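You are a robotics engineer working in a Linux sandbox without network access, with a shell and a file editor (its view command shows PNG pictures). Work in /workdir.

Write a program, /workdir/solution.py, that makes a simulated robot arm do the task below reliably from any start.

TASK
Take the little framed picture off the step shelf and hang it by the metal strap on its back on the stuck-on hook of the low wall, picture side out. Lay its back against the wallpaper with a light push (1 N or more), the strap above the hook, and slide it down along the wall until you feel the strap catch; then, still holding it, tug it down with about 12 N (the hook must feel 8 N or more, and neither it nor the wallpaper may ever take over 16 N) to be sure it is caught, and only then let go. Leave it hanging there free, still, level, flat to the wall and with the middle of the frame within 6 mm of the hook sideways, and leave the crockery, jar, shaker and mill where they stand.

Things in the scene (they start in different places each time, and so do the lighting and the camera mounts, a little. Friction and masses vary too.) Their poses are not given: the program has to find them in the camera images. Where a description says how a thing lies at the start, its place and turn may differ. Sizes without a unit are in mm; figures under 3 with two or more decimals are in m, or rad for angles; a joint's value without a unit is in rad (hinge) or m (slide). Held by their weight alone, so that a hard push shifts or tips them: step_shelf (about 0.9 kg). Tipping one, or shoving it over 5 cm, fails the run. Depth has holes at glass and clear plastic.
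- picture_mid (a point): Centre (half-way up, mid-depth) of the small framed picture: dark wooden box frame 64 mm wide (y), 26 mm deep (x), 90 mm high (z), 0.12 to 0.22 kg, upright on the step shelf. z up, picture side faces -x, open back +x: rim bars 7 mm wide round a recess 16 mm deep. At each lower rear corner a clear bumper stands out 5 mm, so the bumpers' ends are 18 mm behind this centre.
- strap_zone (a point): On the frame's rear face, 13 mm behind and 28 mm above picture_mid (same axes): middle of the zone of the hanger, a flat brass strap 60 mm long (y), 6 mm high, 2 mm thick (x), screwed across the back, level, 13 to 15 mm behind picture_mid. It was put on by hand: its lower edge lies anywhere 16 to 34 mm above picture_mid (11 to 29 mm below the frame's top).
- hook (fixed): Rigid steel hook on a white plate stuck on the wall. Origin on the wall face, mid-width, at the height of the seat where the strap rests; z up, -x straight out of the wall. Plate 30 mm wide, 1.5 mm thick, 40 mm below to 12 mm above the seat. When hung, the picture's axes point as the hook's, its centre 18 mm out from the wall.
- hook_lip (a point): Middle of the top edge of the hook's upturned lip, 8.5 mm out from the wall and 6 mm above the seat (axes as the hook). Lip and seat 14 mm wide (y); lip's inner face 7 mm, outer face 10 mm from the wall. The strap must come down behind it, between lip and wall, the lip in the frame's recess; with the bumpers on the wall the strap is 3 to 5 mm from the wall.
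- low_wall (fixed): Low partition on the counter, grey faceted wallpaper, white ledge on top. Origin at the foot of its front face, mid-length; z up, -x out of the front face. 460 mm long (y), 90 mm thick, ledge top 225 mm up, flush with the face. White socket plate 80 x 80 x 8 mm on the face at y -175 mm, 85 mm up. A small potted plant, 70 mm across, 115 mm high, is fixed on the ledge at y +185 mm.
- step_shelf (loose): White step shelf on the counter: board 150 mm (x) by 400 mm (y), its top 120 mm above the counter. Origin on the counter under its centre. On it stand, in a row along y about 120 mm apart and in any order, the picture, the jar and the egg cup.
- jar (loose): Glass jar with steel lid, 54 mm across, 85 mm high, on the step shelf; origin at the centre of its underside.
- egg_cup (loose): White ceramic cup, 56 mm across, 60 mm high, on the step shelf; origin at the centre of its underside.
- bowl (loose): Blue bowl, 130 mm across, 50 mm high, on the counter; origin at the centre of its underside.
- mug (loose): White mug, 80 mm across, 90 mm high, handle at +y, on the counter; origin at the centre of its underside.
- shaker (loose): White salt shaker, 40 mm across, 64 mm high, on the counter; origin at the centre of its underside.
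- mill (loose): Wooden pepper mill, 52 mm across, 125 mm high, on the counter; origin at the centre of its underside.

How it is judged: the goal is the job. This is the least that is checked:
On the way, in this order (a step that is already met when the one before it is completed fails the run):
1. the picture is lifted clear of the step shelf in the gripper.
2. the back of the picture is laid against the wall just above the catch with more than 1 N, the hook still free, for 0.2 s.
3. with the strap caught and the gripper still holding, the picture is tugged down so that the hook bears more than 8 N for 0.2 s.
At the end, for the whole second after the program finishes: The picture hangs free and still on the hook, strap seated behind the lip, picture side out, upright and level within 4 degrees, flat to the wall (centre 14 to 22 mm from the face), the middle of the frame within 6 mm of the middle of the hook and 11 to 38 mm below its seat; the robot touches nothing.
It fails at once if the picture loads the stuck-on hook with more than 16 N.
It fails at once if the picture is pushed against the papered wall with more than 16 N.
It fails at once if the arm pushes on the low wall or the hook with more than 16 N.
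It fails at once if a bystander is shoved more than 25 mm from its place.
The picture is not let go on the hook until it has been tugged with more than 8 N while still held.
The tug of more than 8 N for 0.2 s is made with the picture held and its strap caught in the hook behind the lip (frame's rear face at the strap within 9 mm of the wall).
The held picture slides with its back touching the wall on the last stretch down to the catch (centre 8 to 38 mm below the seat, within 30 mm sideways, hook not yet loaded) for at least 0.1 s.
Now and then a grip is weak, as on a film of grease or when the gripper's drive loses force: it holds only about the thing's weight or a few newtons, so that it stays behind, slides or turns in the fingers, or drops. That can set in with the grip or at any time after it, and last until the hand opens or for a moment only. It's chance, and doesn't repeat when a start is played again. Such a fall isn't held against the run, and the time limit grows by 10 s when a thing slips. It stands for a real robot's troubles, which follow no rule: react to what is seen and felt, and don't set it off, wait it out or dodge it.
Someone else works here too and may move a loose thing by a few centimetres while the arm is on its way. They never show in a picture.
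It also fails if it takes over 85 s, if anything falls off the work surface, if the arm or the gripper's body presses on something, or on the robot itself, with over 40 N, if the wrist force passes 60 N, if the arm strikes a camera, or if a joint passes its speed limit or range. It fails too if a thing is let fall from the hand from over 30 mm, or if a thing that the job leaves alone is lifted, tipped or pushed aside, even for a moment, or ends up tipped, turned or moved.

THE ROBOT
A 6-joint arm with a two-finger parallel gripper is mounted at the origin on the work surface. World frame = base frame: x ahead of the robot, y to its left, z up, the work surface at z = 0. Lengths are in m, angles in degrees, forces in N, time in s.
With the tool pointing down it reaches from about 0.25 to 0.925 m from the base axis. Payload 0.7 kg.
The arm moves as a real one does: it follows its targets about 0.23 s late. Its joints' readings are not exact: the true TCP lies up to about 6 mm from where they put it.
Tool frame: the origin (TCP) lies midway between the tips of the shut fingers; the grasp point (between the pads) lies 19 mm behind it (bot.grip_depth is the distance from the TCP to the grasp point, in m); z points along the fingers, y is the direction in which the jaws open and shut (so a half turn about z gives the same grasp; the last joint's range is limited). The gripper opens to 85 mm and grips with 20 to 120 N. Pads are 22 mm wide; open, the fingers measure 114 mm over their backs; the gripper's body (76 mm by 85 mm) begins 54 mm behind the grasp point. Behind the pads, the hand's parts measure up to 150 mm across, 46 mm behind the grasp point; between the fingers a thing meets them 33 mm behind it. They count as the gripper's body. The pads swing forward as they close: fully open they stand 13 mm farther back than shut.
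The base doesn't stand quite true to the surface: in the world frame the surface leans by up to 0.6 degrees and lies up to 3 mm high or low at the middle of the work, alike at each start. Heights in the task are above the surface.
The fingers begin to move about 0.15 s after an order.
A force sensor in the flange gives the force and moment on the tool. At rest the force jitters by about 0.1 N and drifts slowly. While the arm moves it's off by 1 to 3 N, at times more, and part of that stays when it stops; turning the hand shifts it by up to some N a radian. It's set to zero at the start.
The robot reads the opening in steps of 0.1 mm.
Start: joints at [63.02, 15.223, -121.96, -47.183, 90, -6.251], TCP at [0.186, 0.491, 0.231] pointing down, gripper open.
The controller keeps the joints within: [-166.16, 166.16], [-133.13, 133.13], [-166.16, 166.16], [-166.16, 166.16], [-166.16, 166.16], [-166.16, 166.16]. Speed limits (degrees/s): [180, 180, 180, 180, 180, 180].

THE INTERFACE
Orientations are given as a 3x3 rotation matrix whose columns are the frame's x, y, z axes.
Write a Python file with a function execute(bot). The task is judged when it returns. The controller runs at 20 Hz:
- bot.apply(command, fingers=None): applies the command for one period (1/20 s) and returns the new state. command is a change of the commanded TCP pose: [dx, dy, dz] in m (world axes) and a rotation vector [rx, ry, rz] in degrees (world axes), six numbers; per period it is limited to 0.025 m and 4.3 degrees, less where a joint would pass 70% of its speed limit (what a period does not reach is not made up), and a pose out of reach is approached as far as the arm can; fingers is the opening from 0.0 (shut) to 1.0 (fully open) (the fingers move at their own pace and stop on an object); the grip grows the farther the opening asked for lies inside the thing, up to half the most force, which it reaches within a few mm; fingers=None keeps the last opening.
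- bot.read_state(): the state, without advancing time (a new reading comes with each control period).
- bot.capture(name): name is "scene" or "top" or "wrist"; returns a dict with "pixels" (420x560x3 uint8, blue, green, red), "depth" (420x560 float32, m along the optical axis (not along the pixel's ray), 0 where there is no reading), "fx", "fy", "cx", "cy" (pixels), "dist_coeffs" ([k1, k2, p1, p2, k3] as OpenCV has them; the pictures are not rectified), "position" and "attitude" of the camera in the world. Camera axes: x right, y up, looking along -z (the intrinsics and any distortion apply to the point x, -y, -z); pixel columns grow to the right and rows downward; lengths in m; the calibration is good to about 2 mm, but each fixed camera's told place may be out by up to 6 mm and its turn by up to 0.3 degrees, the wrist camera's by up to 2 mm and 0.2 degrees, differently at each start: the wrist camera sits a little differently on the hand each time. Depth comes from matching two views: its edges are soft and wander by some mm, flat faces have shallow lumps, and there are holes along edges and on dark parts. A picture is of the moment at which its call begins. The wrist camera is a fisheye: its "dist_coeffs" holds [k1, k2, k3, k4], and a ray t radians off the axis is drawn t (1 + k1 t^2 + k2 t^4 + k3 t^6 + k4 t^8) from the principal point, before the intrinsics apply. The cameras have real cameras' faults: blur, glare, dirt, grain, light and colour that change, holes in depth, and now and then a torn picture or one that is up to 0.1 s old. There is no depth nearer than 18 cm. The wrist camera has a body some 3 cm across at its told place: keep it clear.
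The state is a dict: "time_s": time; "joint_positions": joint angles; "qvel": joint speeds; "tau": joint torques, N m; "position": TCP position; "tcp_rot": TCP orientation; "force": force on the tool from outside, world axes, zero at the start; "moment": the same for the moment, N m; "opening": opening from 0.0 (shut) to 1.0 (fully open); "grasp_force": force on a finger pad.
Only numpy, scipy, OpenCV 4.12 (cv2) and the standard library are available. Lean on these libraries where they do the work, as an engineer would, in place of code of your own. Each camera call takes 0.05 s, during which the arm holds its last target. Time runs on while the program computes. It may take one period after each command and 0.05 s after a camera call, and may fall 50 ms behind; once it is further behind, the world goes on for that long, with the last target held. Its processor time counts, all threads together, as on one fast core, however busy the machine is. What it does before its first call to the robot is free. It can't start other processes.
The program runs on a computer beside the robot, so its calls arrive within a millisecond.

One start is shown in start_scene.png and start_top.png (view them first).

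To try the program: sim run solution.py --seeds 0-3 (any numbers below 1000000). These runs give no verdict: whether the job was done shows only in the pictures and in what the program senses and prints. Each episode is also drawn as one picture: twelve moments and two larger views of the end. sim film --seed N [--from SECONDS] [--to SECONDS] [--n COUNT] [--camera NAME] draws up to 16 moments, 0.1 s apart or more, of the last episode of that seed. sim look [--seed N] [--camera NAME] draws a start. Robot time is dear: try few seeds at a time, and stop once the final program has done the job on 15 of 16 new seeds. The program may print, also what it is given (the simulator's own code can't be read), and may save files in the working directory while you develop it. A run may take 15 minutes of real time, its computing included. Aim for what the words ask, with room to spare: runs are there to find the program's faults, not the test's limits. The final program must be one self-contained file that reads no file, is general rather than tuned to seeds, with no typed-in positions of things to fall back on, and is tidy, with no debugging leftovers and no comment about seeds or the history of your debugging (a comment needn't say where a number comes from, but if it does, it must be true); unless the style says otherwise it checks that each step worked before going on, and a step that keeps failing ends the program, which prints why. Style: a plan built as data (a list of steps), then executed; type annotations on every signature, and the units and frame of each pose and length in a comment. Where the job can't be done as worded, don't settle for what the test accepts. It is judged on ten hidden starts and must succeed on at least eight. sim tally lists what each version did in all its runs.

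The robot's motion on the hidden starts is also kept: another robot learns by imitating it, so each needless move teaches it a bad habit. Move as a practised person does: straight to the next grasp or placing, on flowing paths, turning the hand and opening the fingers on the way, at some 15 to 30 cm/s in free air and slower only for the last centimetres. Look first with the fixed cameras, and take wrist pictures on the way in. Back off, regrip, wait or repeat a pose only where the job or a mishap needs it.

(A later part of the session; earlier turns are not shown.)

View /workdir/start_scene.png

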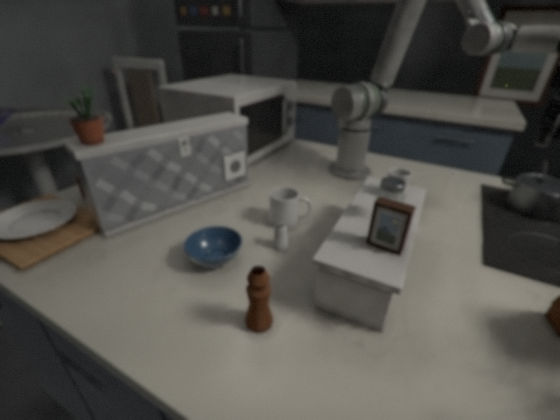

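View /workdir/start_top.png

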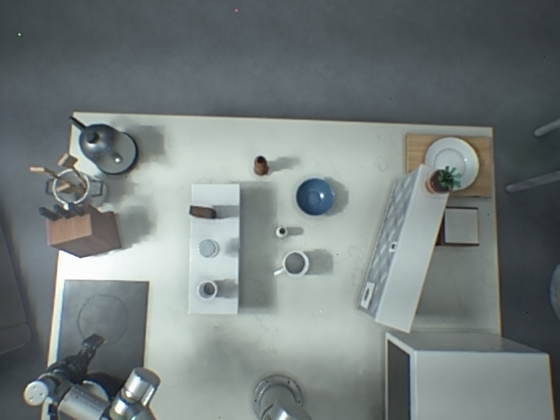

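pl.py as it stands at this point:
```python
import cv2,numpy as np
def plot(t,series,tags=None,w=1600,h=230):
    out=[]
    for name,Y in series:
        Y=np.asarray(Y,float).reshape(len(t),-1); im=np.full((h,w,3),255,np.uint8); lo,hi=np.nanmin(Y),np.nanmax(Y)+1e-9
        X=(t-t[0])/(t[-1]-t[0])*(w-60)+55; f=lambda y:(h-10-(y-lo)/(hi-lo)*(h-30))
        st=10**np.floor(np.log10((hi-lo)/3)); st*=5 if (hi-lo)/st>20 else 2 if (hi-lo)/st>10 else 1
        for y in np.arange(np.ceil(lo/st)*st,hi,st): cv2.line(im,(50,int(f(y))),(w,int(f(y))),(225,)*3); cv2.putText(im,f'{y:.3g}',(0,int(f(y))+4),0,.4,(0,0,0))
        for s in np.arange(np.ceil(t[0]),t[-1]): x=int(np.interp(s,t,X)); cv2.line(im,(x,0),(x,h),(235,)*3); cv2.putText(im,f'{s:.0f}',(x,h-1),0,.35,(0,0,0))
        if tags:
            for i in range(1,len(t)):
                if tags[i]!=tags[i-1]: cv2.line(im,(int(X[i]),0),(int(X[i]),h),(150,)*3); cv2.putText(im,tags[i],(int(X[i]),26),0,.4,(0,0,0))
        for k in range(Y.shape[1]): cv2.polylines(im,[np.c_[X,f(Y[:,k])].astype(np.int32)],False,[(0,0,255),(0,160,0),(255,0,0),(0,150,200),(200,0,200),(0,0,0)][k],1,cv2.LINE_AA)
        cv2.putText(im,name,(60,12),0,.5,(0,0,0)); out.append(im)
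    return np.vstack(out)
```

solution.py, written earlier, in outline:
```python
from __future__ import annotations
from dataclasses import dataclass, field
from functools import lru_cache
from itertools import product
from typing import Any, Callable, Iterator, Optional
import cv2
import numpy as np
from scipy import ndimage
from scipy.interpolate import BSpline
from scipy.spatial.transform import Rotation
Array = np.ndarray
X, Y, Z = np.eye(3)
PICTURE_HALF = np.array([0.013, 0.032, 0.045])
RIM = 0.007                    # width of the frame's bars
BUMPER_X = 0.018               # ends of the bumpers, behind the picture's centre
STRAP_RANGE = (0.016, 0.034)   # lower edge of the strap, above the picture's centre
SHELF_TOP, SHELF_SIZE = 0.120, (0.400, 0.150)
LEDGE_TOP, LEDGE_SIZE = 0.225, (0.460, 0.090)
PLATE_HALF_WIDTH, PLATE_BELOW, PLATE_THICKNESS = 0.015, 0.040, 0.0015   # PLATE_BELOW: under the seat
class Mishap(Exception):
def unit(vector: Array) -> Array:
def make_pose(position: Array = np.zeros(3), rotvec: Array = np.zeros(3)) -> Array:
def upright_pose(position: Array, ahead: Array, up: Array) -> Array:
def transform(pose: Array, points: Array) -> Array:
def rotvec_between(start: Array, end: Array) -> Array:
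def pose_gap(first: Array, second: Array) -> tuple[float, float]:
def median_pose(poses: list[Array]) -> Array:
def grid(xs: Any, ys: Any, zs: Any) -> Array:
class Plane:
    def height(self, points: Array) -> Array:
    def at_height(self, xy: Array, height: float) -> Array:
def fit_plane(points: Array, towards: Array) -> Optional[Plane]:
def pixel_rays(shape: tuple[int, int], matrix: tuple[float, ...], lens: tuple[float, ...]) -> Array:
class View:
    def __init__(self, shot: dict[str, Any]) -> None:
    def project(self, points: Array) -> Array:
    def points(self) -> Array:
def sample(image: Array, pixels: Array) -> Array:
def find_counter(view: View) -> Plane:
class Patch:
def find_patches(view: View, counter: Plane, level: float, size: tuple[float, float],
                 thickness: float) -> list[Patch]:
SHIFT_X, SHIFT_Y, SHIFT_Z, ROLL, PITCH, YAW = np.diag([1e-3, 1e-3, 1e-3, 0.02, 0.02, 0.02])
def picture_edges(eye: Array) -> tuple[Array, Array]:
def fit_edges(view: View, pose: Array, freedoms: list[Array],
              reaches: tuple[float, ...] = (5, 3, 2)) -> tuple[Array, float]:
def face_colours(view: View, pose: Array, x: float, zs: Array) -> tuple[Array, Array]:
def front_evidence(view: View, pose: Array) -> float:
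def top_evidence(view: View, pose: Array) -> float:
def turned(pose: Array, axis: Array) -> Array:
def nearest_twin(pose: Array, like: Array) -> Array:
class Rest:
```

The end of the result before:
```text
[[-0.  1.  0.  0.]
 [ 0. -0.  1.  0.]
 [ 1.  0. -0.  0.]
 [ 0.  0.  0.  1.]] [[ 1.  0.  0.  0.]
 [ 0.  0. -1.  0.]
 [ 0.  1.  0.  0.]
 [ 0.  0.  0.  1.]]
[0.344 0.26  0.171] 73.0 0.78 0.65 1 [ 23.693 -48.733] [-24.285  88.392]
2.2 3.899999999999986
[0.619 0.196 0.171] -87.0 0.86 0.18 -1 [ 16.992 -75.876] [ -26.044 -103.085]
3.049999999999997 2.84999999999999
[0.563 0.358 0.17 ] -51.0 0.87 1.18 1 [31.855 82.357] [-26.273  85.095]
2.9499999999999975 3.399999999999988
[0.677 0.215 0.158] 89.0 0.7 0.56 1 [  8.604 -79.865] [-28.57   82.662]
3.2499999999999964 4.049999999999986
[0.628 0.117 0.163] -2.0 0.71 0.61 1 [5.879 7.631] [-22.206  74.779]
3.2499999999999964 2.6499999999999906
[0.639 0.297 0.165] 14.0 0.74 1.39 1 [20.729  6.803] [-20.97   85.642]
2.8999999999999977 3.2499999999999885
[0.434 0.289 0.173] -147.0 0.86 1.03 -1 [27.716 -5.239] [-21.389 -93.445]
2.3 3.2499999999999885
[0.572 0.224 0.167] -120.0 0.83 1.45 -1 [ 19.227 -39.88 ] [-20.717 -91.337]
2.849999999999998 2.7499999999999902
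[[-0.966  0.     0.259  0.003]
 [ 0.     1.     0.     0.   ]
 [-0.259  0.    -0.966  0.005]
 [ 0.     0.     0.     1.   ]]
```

```bash
cd /workdir; time sim run dev.py --seeds 0-3
```

```text
seed 0: ran (19.89 s, 0.09 s of it while the program computed)
  peaks (forces smoothed over 0.04 s; joint_speed as a share of its limit): {'wrist_N': 14.52, 'joint_speed': 0.34}
  printed:
    hung +1.3 mm beside the hook's middle, -0.0 degrees from level 0.8026315569877625 [-0.02010337  0.00134546 -0.03611231]
    RUN 22542_610140 survey 0.2 | reach 2.6 | grip 0.4 | carry 4.0 | lay 2.1 | slide 5.1 | tug 2.6 | release 1.4 | inspect 0.1
seed 1: ran (20.03 s, 0.08 s of it while the program computed)
  peaks (forces smoothed over 0.04 s; joint_speed as a share of its limit): {'wrist_N': 16.38, 'joint_speed': 0.31}
  printed:
    hung +1.6 mm beside the hook's middle, +0.9 degrees from level 0.8552631735801697 [-0.02039571  0.0015796  -0.035005  ]
    RUN 22539_428242 survey 0.2 | reach 3.5 | grip 0.5 | carry 2.6 | lay 3.1 | slide 5.6 | tug 1.7 | release 1.4 | inspect 0.1
seed 2: ran (21.0 s)
  peaks (forces smoothed over 0.04 s; joint_speed as a share of its limit): {'wrist_N': 14.56, 'joint_speed': 0.34}
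  printed:
    hung +0.6 mm beside the hook's middle, -0.6 degrees from level 0.8772914409637451 [-0.01821316  0.00057995 -0.04161794]
    RUN 22543_541406 survey 0.1 | reach 3.2 | grip 0.5 | carry 3.4 | lay 3.0 | slide 6.7 | tug 1.3 | release 1.4 | inspect 0.1
seed 3: ran (18.47 s, 0.07 s of it while the program computed)
  peaks (forces smoothed over 0.04 s; joint_speed as a share of its limit): {'wrist_N': 14.41, 'joint_speed': 0.21}
  printed:
    hung +0.1 mm beside the hook's middle, -0.2 degrees from level 0.9696969985961914 [-0.0166762   0.00014032 -0.02735686]
    RUN 22539_682247 survey 0.1 | reach 3.3 | grip 0.5 | carry 2.9 | lay 3.7 | slide 4.4 | tug 0.7 | release 1.3 | inspect 0.1
seed 0 drawn, picture: /workdir/pics/film_14_0.png
seed 1 drawn, picture: /workdir/pics/film_14_1.png
seed 2 drawn, picture: /workdir/pics/film_14_2.png
seed 3 drawn, picture: /workdir/pics/film_14_3.png
4 run

real	0m48.524s
user	0m0.031s
sys	0m0.008s
```

```bash
cd /workdir; cat > an.py <<'E'
import pickle,glob,sys,cv2,numpy as np
from solution import *
from pl import plot
np.set_printoptions(precision=1,suppress=True,linewidth=200)
def load(n):
    f=glob.glob(f'runs/*{n}*.log')[-1]; return pickle.load(open(f,'rb'))
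def caps(n):
    b=glob.glob(f'runs/*{n}*.log')[-1][:-4]; C=sum([pickle.load(open(f,'rb')) for f in sorted(glob.glob(b+'.c*'))],[])
    for c in C: c['depth']=c['depth'].astype(np.float32)*1e-4
    return C
def tp(l):
    T=np.eye(4);T[:3,:3]=l['tcp_rot'];T[:3,3]=l['position'];return T
def forces(n,whole=False):
    D=load(n); L=D['log']; ss=[s for t,_,s in D['snaps'] if t in('lay','carry','grip') and 'held_look' in s]; s=ss[-1]; H=s['hook']; 
    if not whole: L=[l for l in L if l['tag'] in('lay','slide','tug','release')]
    g=lambda k:np.array([l[k] for l in L]); t=g('time_s'); tare=s.get('tare',np.zeros(6))
    F=(g('force')-tare[:3])@H[:3,:3]*[-1,1,1]; push=(g('moment')-tare[3:])@H[:3,1]/.21
    P=np.array([(np.linalg.inv(H)@tp(l)@s['held'])[:3,3] for l in L])*1e3+[18,0,0]
    if whole: return plot(t,[(n+' F',F),('pos',g('position')*1e3),('grip',np.c_[g('grasp_force'),g('opening')*85])],list(g('tag')),h=200)
    return plot(t,[(n+' out,lat,up,push',np.c_[F,push]),('x,y,z/10',np.clip(P*[1,1,.1],-8,8))],list(g('tag')),h=200)
def summary(n):
    D=load(n); L=D['log']; S_={t:s for t,_,s in D['snaps']}
    if 'tug' not in S_: return print(n,'-')
    s=S_['tug']; H=s['hook']; tare=s['tare']; t0=[t for k,t,_ in D['snaps'] if k=='carry'][-1]
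    L=[l for l in L if l['tag'] in('lay','slide','tug') and l['time_s']>t0]; g=lambda k:np.array([l[k] for l in L]); tg=g('tag')
    F=(g('force')-tare[:3])@H[:3,:3]*[-1,1,1]; push=(g('moment')-tare[3:])@H[:3,1]/.21
    P=np.array([(np.linalg.inv(H)@tp(l)@s['held'])[:3,3] for l in L])*1e3+[18,0,0]; k=np.argmax(push[7:]>.6)+7; sl=tg=='slide'
    mv=np.linalg.inv(s['held'])@s['held_look']
    print(n,'side',int(np.sign(s['held'][0,0])),'touch',P[k],'end',P[-1],'push %.1f..%.1f'%(push[sl][:-2].min(),push[sl][:-2].max()),'fric %.1f'%np.median(F[sl,2]),'tug max',F[tg=='tug'].max(0),'lat min %.1f'%F[:,1].min(),'end',F[-5:].mean(0),'look',mv[:3,3]*1e3,np.degrees(rotvec_between(np.eye(4),mv)))
if __name__=='__main__':
    ns=sys.argv[2:]
    if len(ns)==1 and ns[0].startswith('-'): import os; ns=[f[5:-4] for f in sorted(glob.glob('runs/*.log'),key=os.path.getmtime)[int(ns[0]):]]
    if sys.argv[1]=='s':
        for n in ns: summary(n)
    else: cv2.imwrite('pics/f.png',np.vstack([forces(n,sys.argv[1]=='w') for n in ns]))
E
python3 an.py s -4; python3 an.py f -4
```

View /workdir/pics/f.png

View /workdir/pics/film_14_2.png

```text
22539_682247 side -1 touch [ 2.5  0.1 -2.6] end [  2.9   0.8 -24.8] push 4.6..5.9 fric 1.6 tug max [ 9.5 -3.9 11.8] lat min -5.4 end [ 9.3 -5.  11.4] look [-0.7 -0.  -2.5] [-0.   0.5 -0. ]
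22539_428242 side 1 touch [ 0.9  0.1 -1.4] end [  1.4   1.2 -29.3] push 3.8..6.7 fric 1.6 tug max [11.5 -2.7 11.8] lat min -6.2 end [11.2 -5.6 11.6] look [-3.9  0.  -0.2] [0.  2.1 0. ]
22542_610140 side 1 touch [-2.1  0.   0.7] end [ -1.9   1.8 -24.4] push 4.6..5.5 fric 1.8 tug max [ 7.7 -2.7 13.1] lat min -5.1 end [ 7.6 -4.9 13. ] look [1.3 0.  2.9] [ 0. -1. -0.]
22543_541406 side 1 touch [ 0.7  0.  -1.2] end [  0.9   1.1 -34.4] push 5.2..5.9 fric 1.9 tug max [ 8.5 -3.5 12.1] lat min -5.6 end [ 8.4 -5.3 11.9] look [-1.8 -0.  -0.3] [-0.   1.1 -0. ]
```

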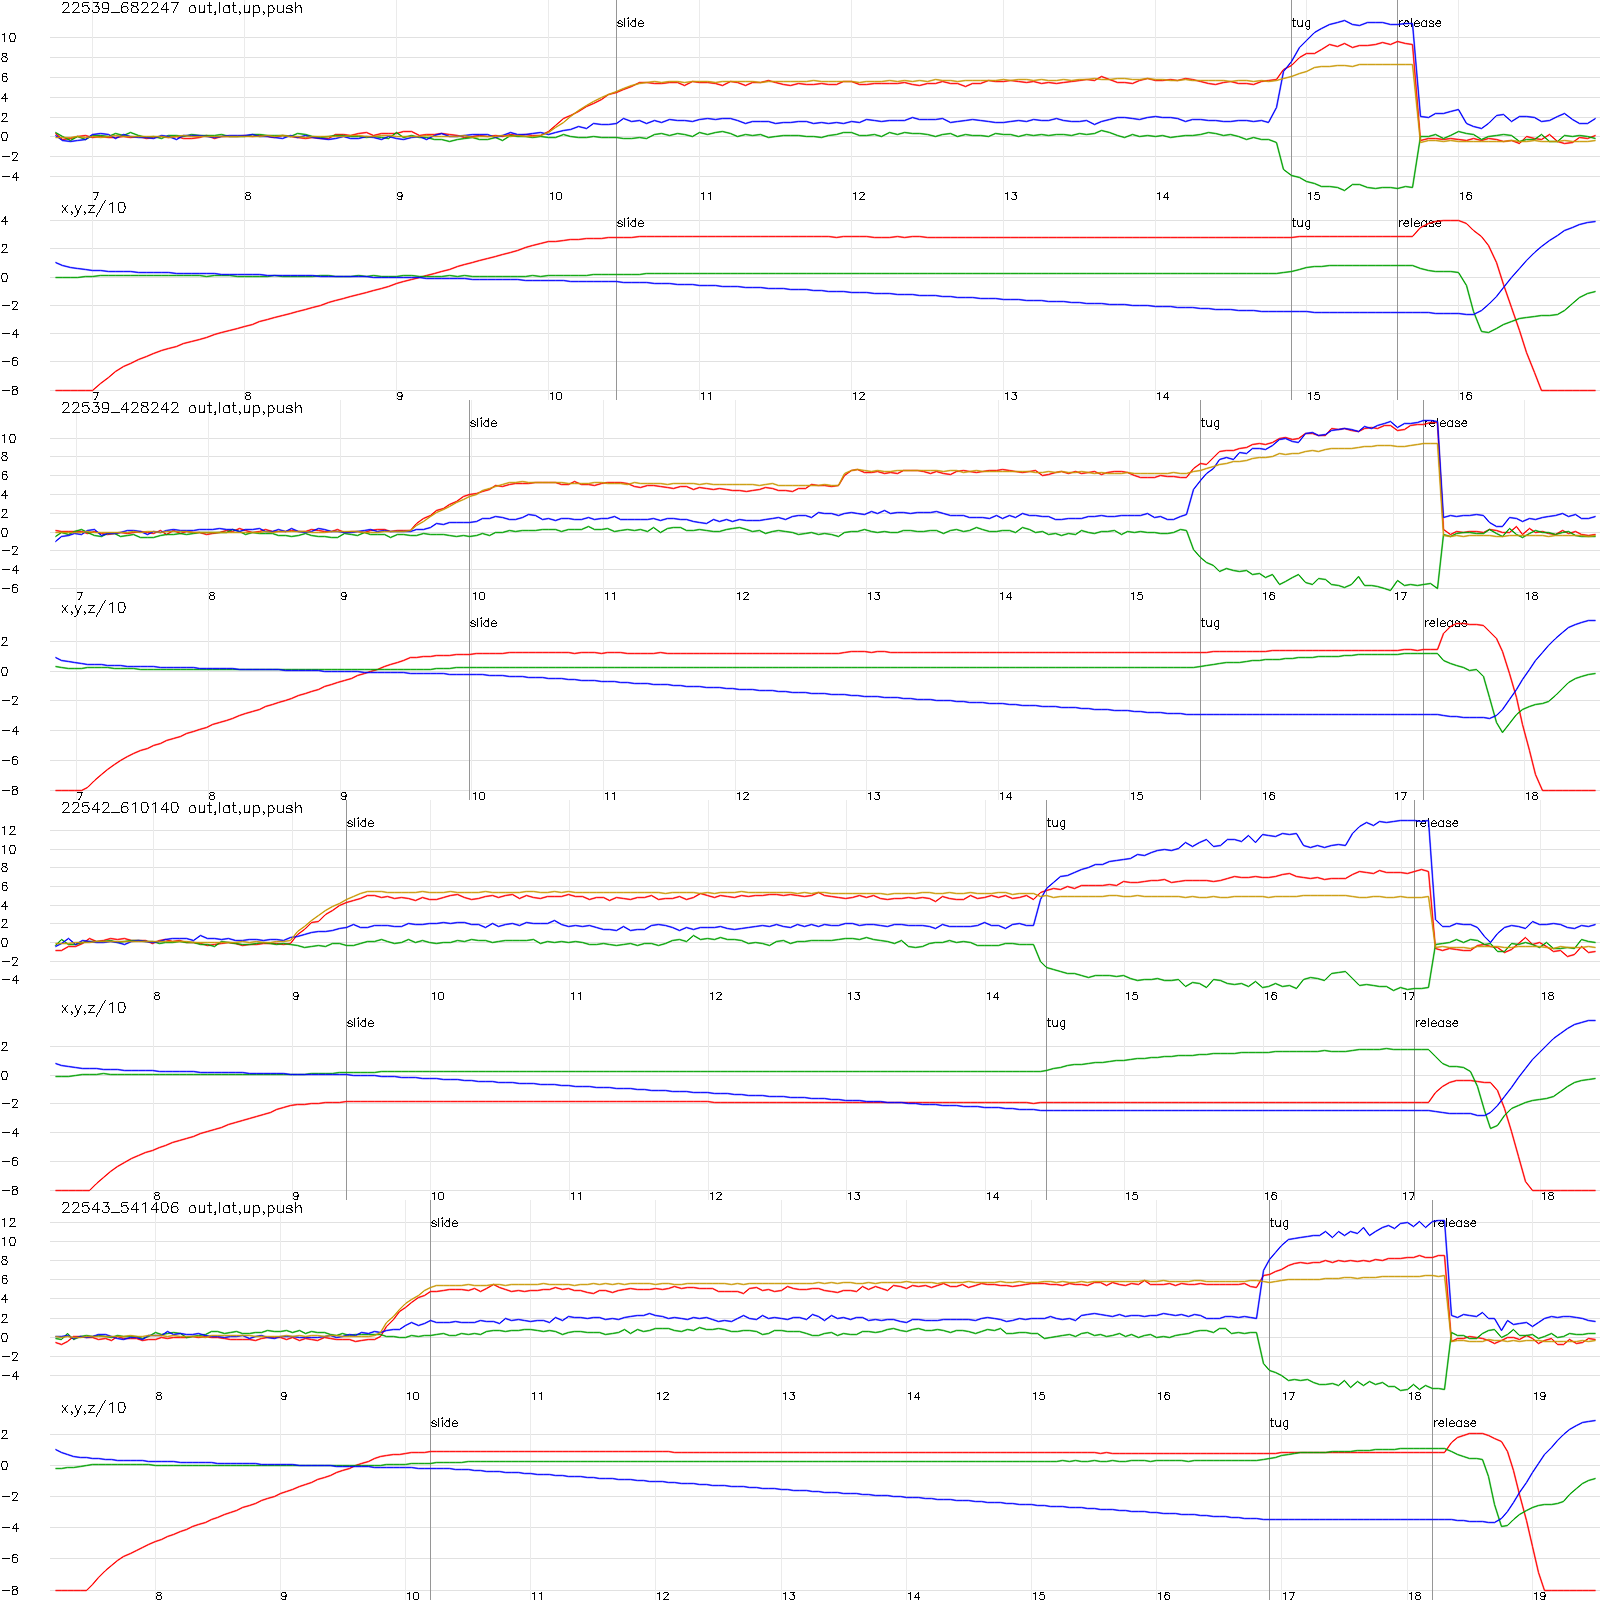

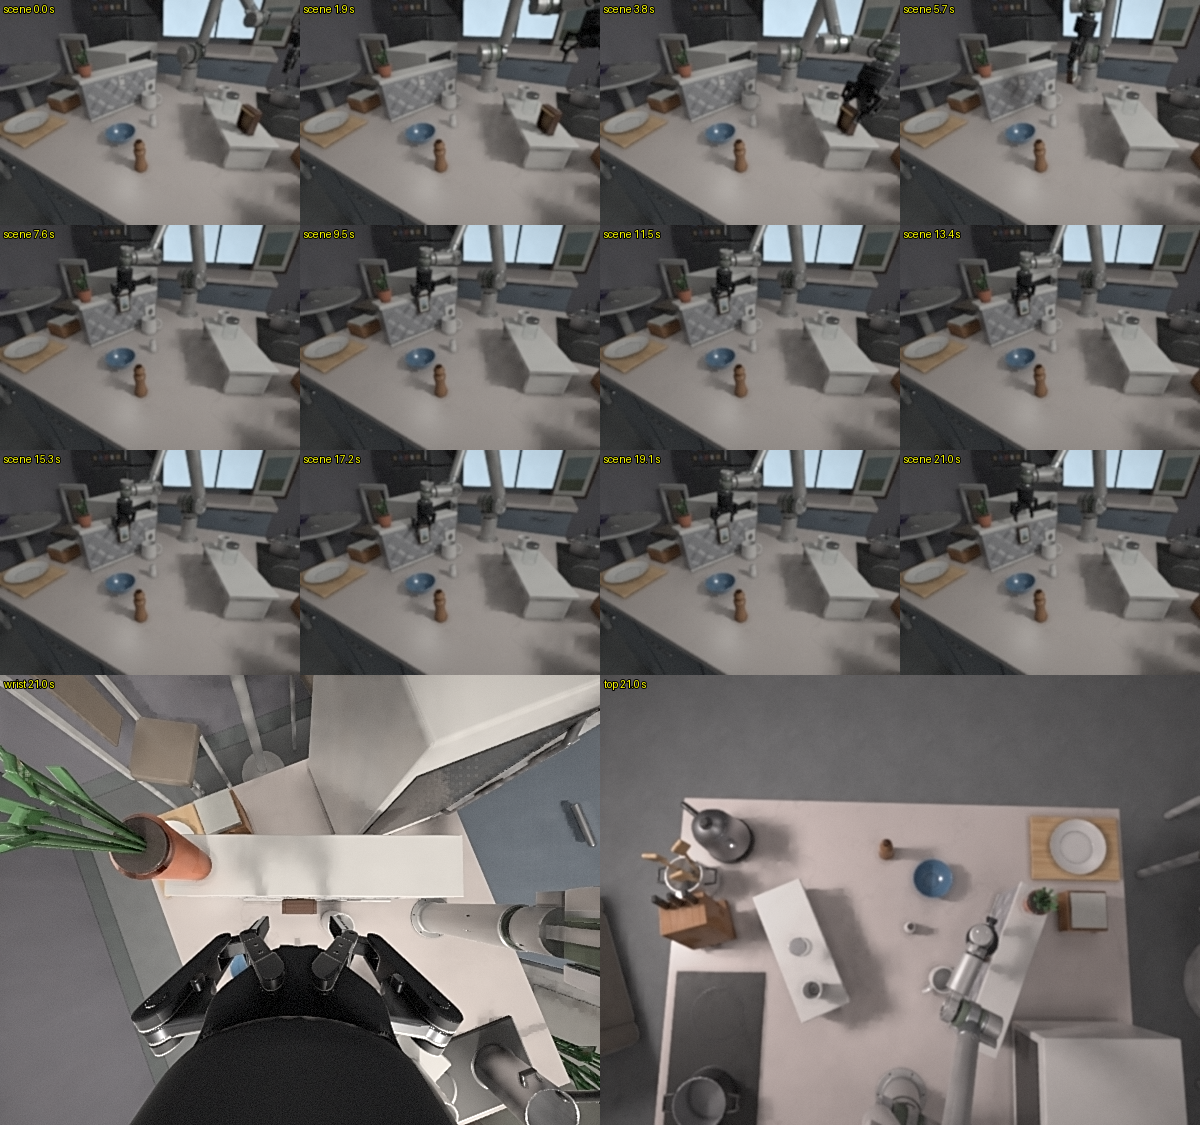

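```bash
cd /workdir; cat > t6.py <<'E'
from an import *
from scipy.optimize import nnls
np.set_printoptions(precision=2)
A=[];b=[]
for n in ['682247','428242','610140','541406']:
    L=load(n)['log']; t=np.array([l['time_s'] for l in L]); tg=np.array([l['target'][:3,3] for l in L[1:]]+[L[-1]['target'][:3,3]]); P=np.array([l['position'] for l in L])
    for i in range(20,len(L)):
        if L[i]['tag'] in('reach','carry'):
            idx=np.searchsorted(t,t[i]-np.arange(14)*.05+.02)-1
            if idx.min()<0: continue
            for k in range(3): A.append(tg[idx,k]-P[i,k]); b.append(0)
A=np.array(A); w=nnls(np.vstack([A,np.ones(14)*10]),np.r_[b,10])[0]; print(w,np.cumsum(w),(A@w).std()*1e3)
for n in ['682247','428242','610140','541406']:
    D=load(n); S_={t:s for t,_,s in D['snaps']}; s=S_['carry']; j=Job(None); j.__dict__.update(s); print(n)
    o=[];hk=[]
    for c in caps(n):
        if c['tag']=='carry':
            v=View(c); p,q=look_at_held(j,v,j.held_look,[SHIFT_X,SHIFT_Z,PITCH]); d=np.linalg.inv(j.held_look)@p; o.append([d[0,3]*1e3,d[2,3]*1e3,np.degrees(rotvec_between(np.eye(4),d))[1],q])
            h=sight_hook(j,v)
            if h is not None: d=np.linalg.inv(j.hook)@h; hk.append([*d[:3,3]*1e3,*np.degrees(rotvec_between(np.eye(4),d))])
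    print(np.array(o).T); print(np.array(hk).T)
E
python3 t6.py
```

```text
[0.   0.   0.12 0.2  0.19 0.17 0.1  0.11 0.03 0.03 0.02 0.01 0.   0.  ] [0.   0.   0.13 0.33 0.52 0.69 0.79 0.91 0.94 0.97 0.99 1.   1.   1.  ] 2.428695889195162
682247
[[-0.01 -0.01 -0.08 -0.27 -0.35 -0.25 -0.22 -0.24 -0.21 -0.22 -0.35 -0.18]
 [-0.02 -0.11  0.09  0.31  0.33  0.22  0.18  0.25  0.27  0.24  0.67  0.09]
 [-0.    0.14  0.04  0.08  0.12  0.13  0.15  0.08  0.07  0.06 -0.1   0.18]
 [ 0.83  0.77  0.75  0.77  0.78  0.76  0.75  0.78  0.79  0.79  0.86  0.79]]
[[ 0.29 -0.07 -0.26]
 [ 0.05  0.13 -0.08]
 [ 0.41  0.08 -0.19]
 [ 0.01  0.   -0.  ]
 [-0.06 -0.    0.04]
 [ 0.01  0.   -0.03]]
428242
[[-0.   -0.16 -0.36  0.39 -2.31 -0.39 -0.63  0.14  0.53  0.21 -0.07]
 [-0.53 -0.75 -0.78  0.17 -3.05 -2.06 -2.7  -2.05 -0.46 -0.71 -0.  ]
 [-0.36 -0.08  0.68 -1.21  3.51  0.48  0.69  0.65  0.33 -0.05  0.3 ]
 [ 0.71  0.72  0.77  0.69  0.56  0.7   0.79  0.7   0.83  0.59  0.66]]
[[ 0.66  0.92  0.94  1.05  0.79  0.65  0.32  0.15 -0.02 -0.1 ]
 [ 1.11  1.06  0.93  0.36 -0.43 -0.49 -0.49 -0.43 -0.    0.27]
 [ 2.57  2.44  2.21  1.71  1.05  0.76  0.48  0.24  0.05 -0.01]
 [ 0.09  0.08  0.07  0.07  0.03  0.02  0.01  0.   -0.01  0.  ]
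 [-0.29 -0.28 -0.28 -0.26 -0.2  -0.17 -0.12 -0.05 -0.    0.08]
 [ 0.02  0.03  0.02 -0.02  0.01  0.05 -0.06 -0.   -0.    0.02]]
610140
[[ 0.6   0.73  0.67  0.58  0.98  0.83 -0.57 -0.22 -0.81 -1.17 -0.26 -0.88  0.62  0.28  0.97  0.88]
 [ 2.03  2.44  2.51  2.09  2.46  1.26 -2.33 -0.39 -2.13 -2.74  0.23 -2.76  0.64 -0.05  2.45  2.06]
 [-0.07 -0.16  0.12  0.07  0.38  0.1   0.83  1.45  1.79  1.95  1.61  2.32  1.26  1.88  1.16  1.19]
 [ 0.58  0.6   0.53  0.37  0.48  0.58  0.66  0.68  0.76  0.76  0.64  0.7   0.7   0.82  0.83  0.86]]
[[-1.26 -0.7  -0.29 -0.3  -0.05  0.11 -0.06 -0.06 -0.01]
 [10.03  6.54  4.12  2.6   1.24  0.57 -0.8  -0.11  0.09]
 [-0.14  1.1   0.73  0.32  0.18  0.13  0.03  0.05  0.07]
 [ 0.06  0.11  0.08  0.04  0.01 -0.    0.   -0.01 -0.  ]
 [ 0.03 -0.24 -0.21 -0.15 -0.12 -0.09 -0.05 -0.01  0.02]
 [ 0.05  0.    0.01  0.01  0.03  0.06 -0.01 -0.02  0.01]]
541406
[[ 0.2   0.19 -0.22  0.06 -0.09 -0.01 -0.79 -0.37 -0.4  -0.47 -0.23 -0.17 -0.26 -0.18]
 [ 0.79  0.85 -0.13  0.85  0.72  0.86  0.05  0.35  0.09 -0.12  0.48  0.72  0.26  0.33]
 [-0.04  0.02  0.27  0.21  0.3   0.27  0.49  0.32  0.42  0.44  0.24  0.25  0.31  0.24]
 [ 0.79  0.8   0.91  0.91  0.91  0.61  0.64  0.83  0.87  0.91  0.91  0.9   0.9   0.9 ]]
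[[-1.52 -1.13 -1.31 -0.59 -0.27 -0.16 -0.18 -0.04  0.15 -0.05  0.02 -0.09]
 [ 3.65  2.88  2.25  1.2   0.34 -0.17 -0.46 -0.39 -0.04  0.07  0.01 -0.07]
 [ 4.76  4.64  4.77  4.63  3.81  2.91  2.14  1.28  0.83  0.39  0.05 -0.28]
 [ 0.34  0.33  0.34  0.32  0.27  0.21  0.15  0.1   0.06  0.03 -0.   -0.03]
 [-0.45 -0.44 -0.44 -0.44 -0.39 -0.34 -0.28 -0.19 -0.13 -0.07  0.    0.06]
 [ 0.1   0.17 -0.14 -0.02 -0.05 -0.18 -0.02  0.    0.06  0.   -0.06  0.01]]
```

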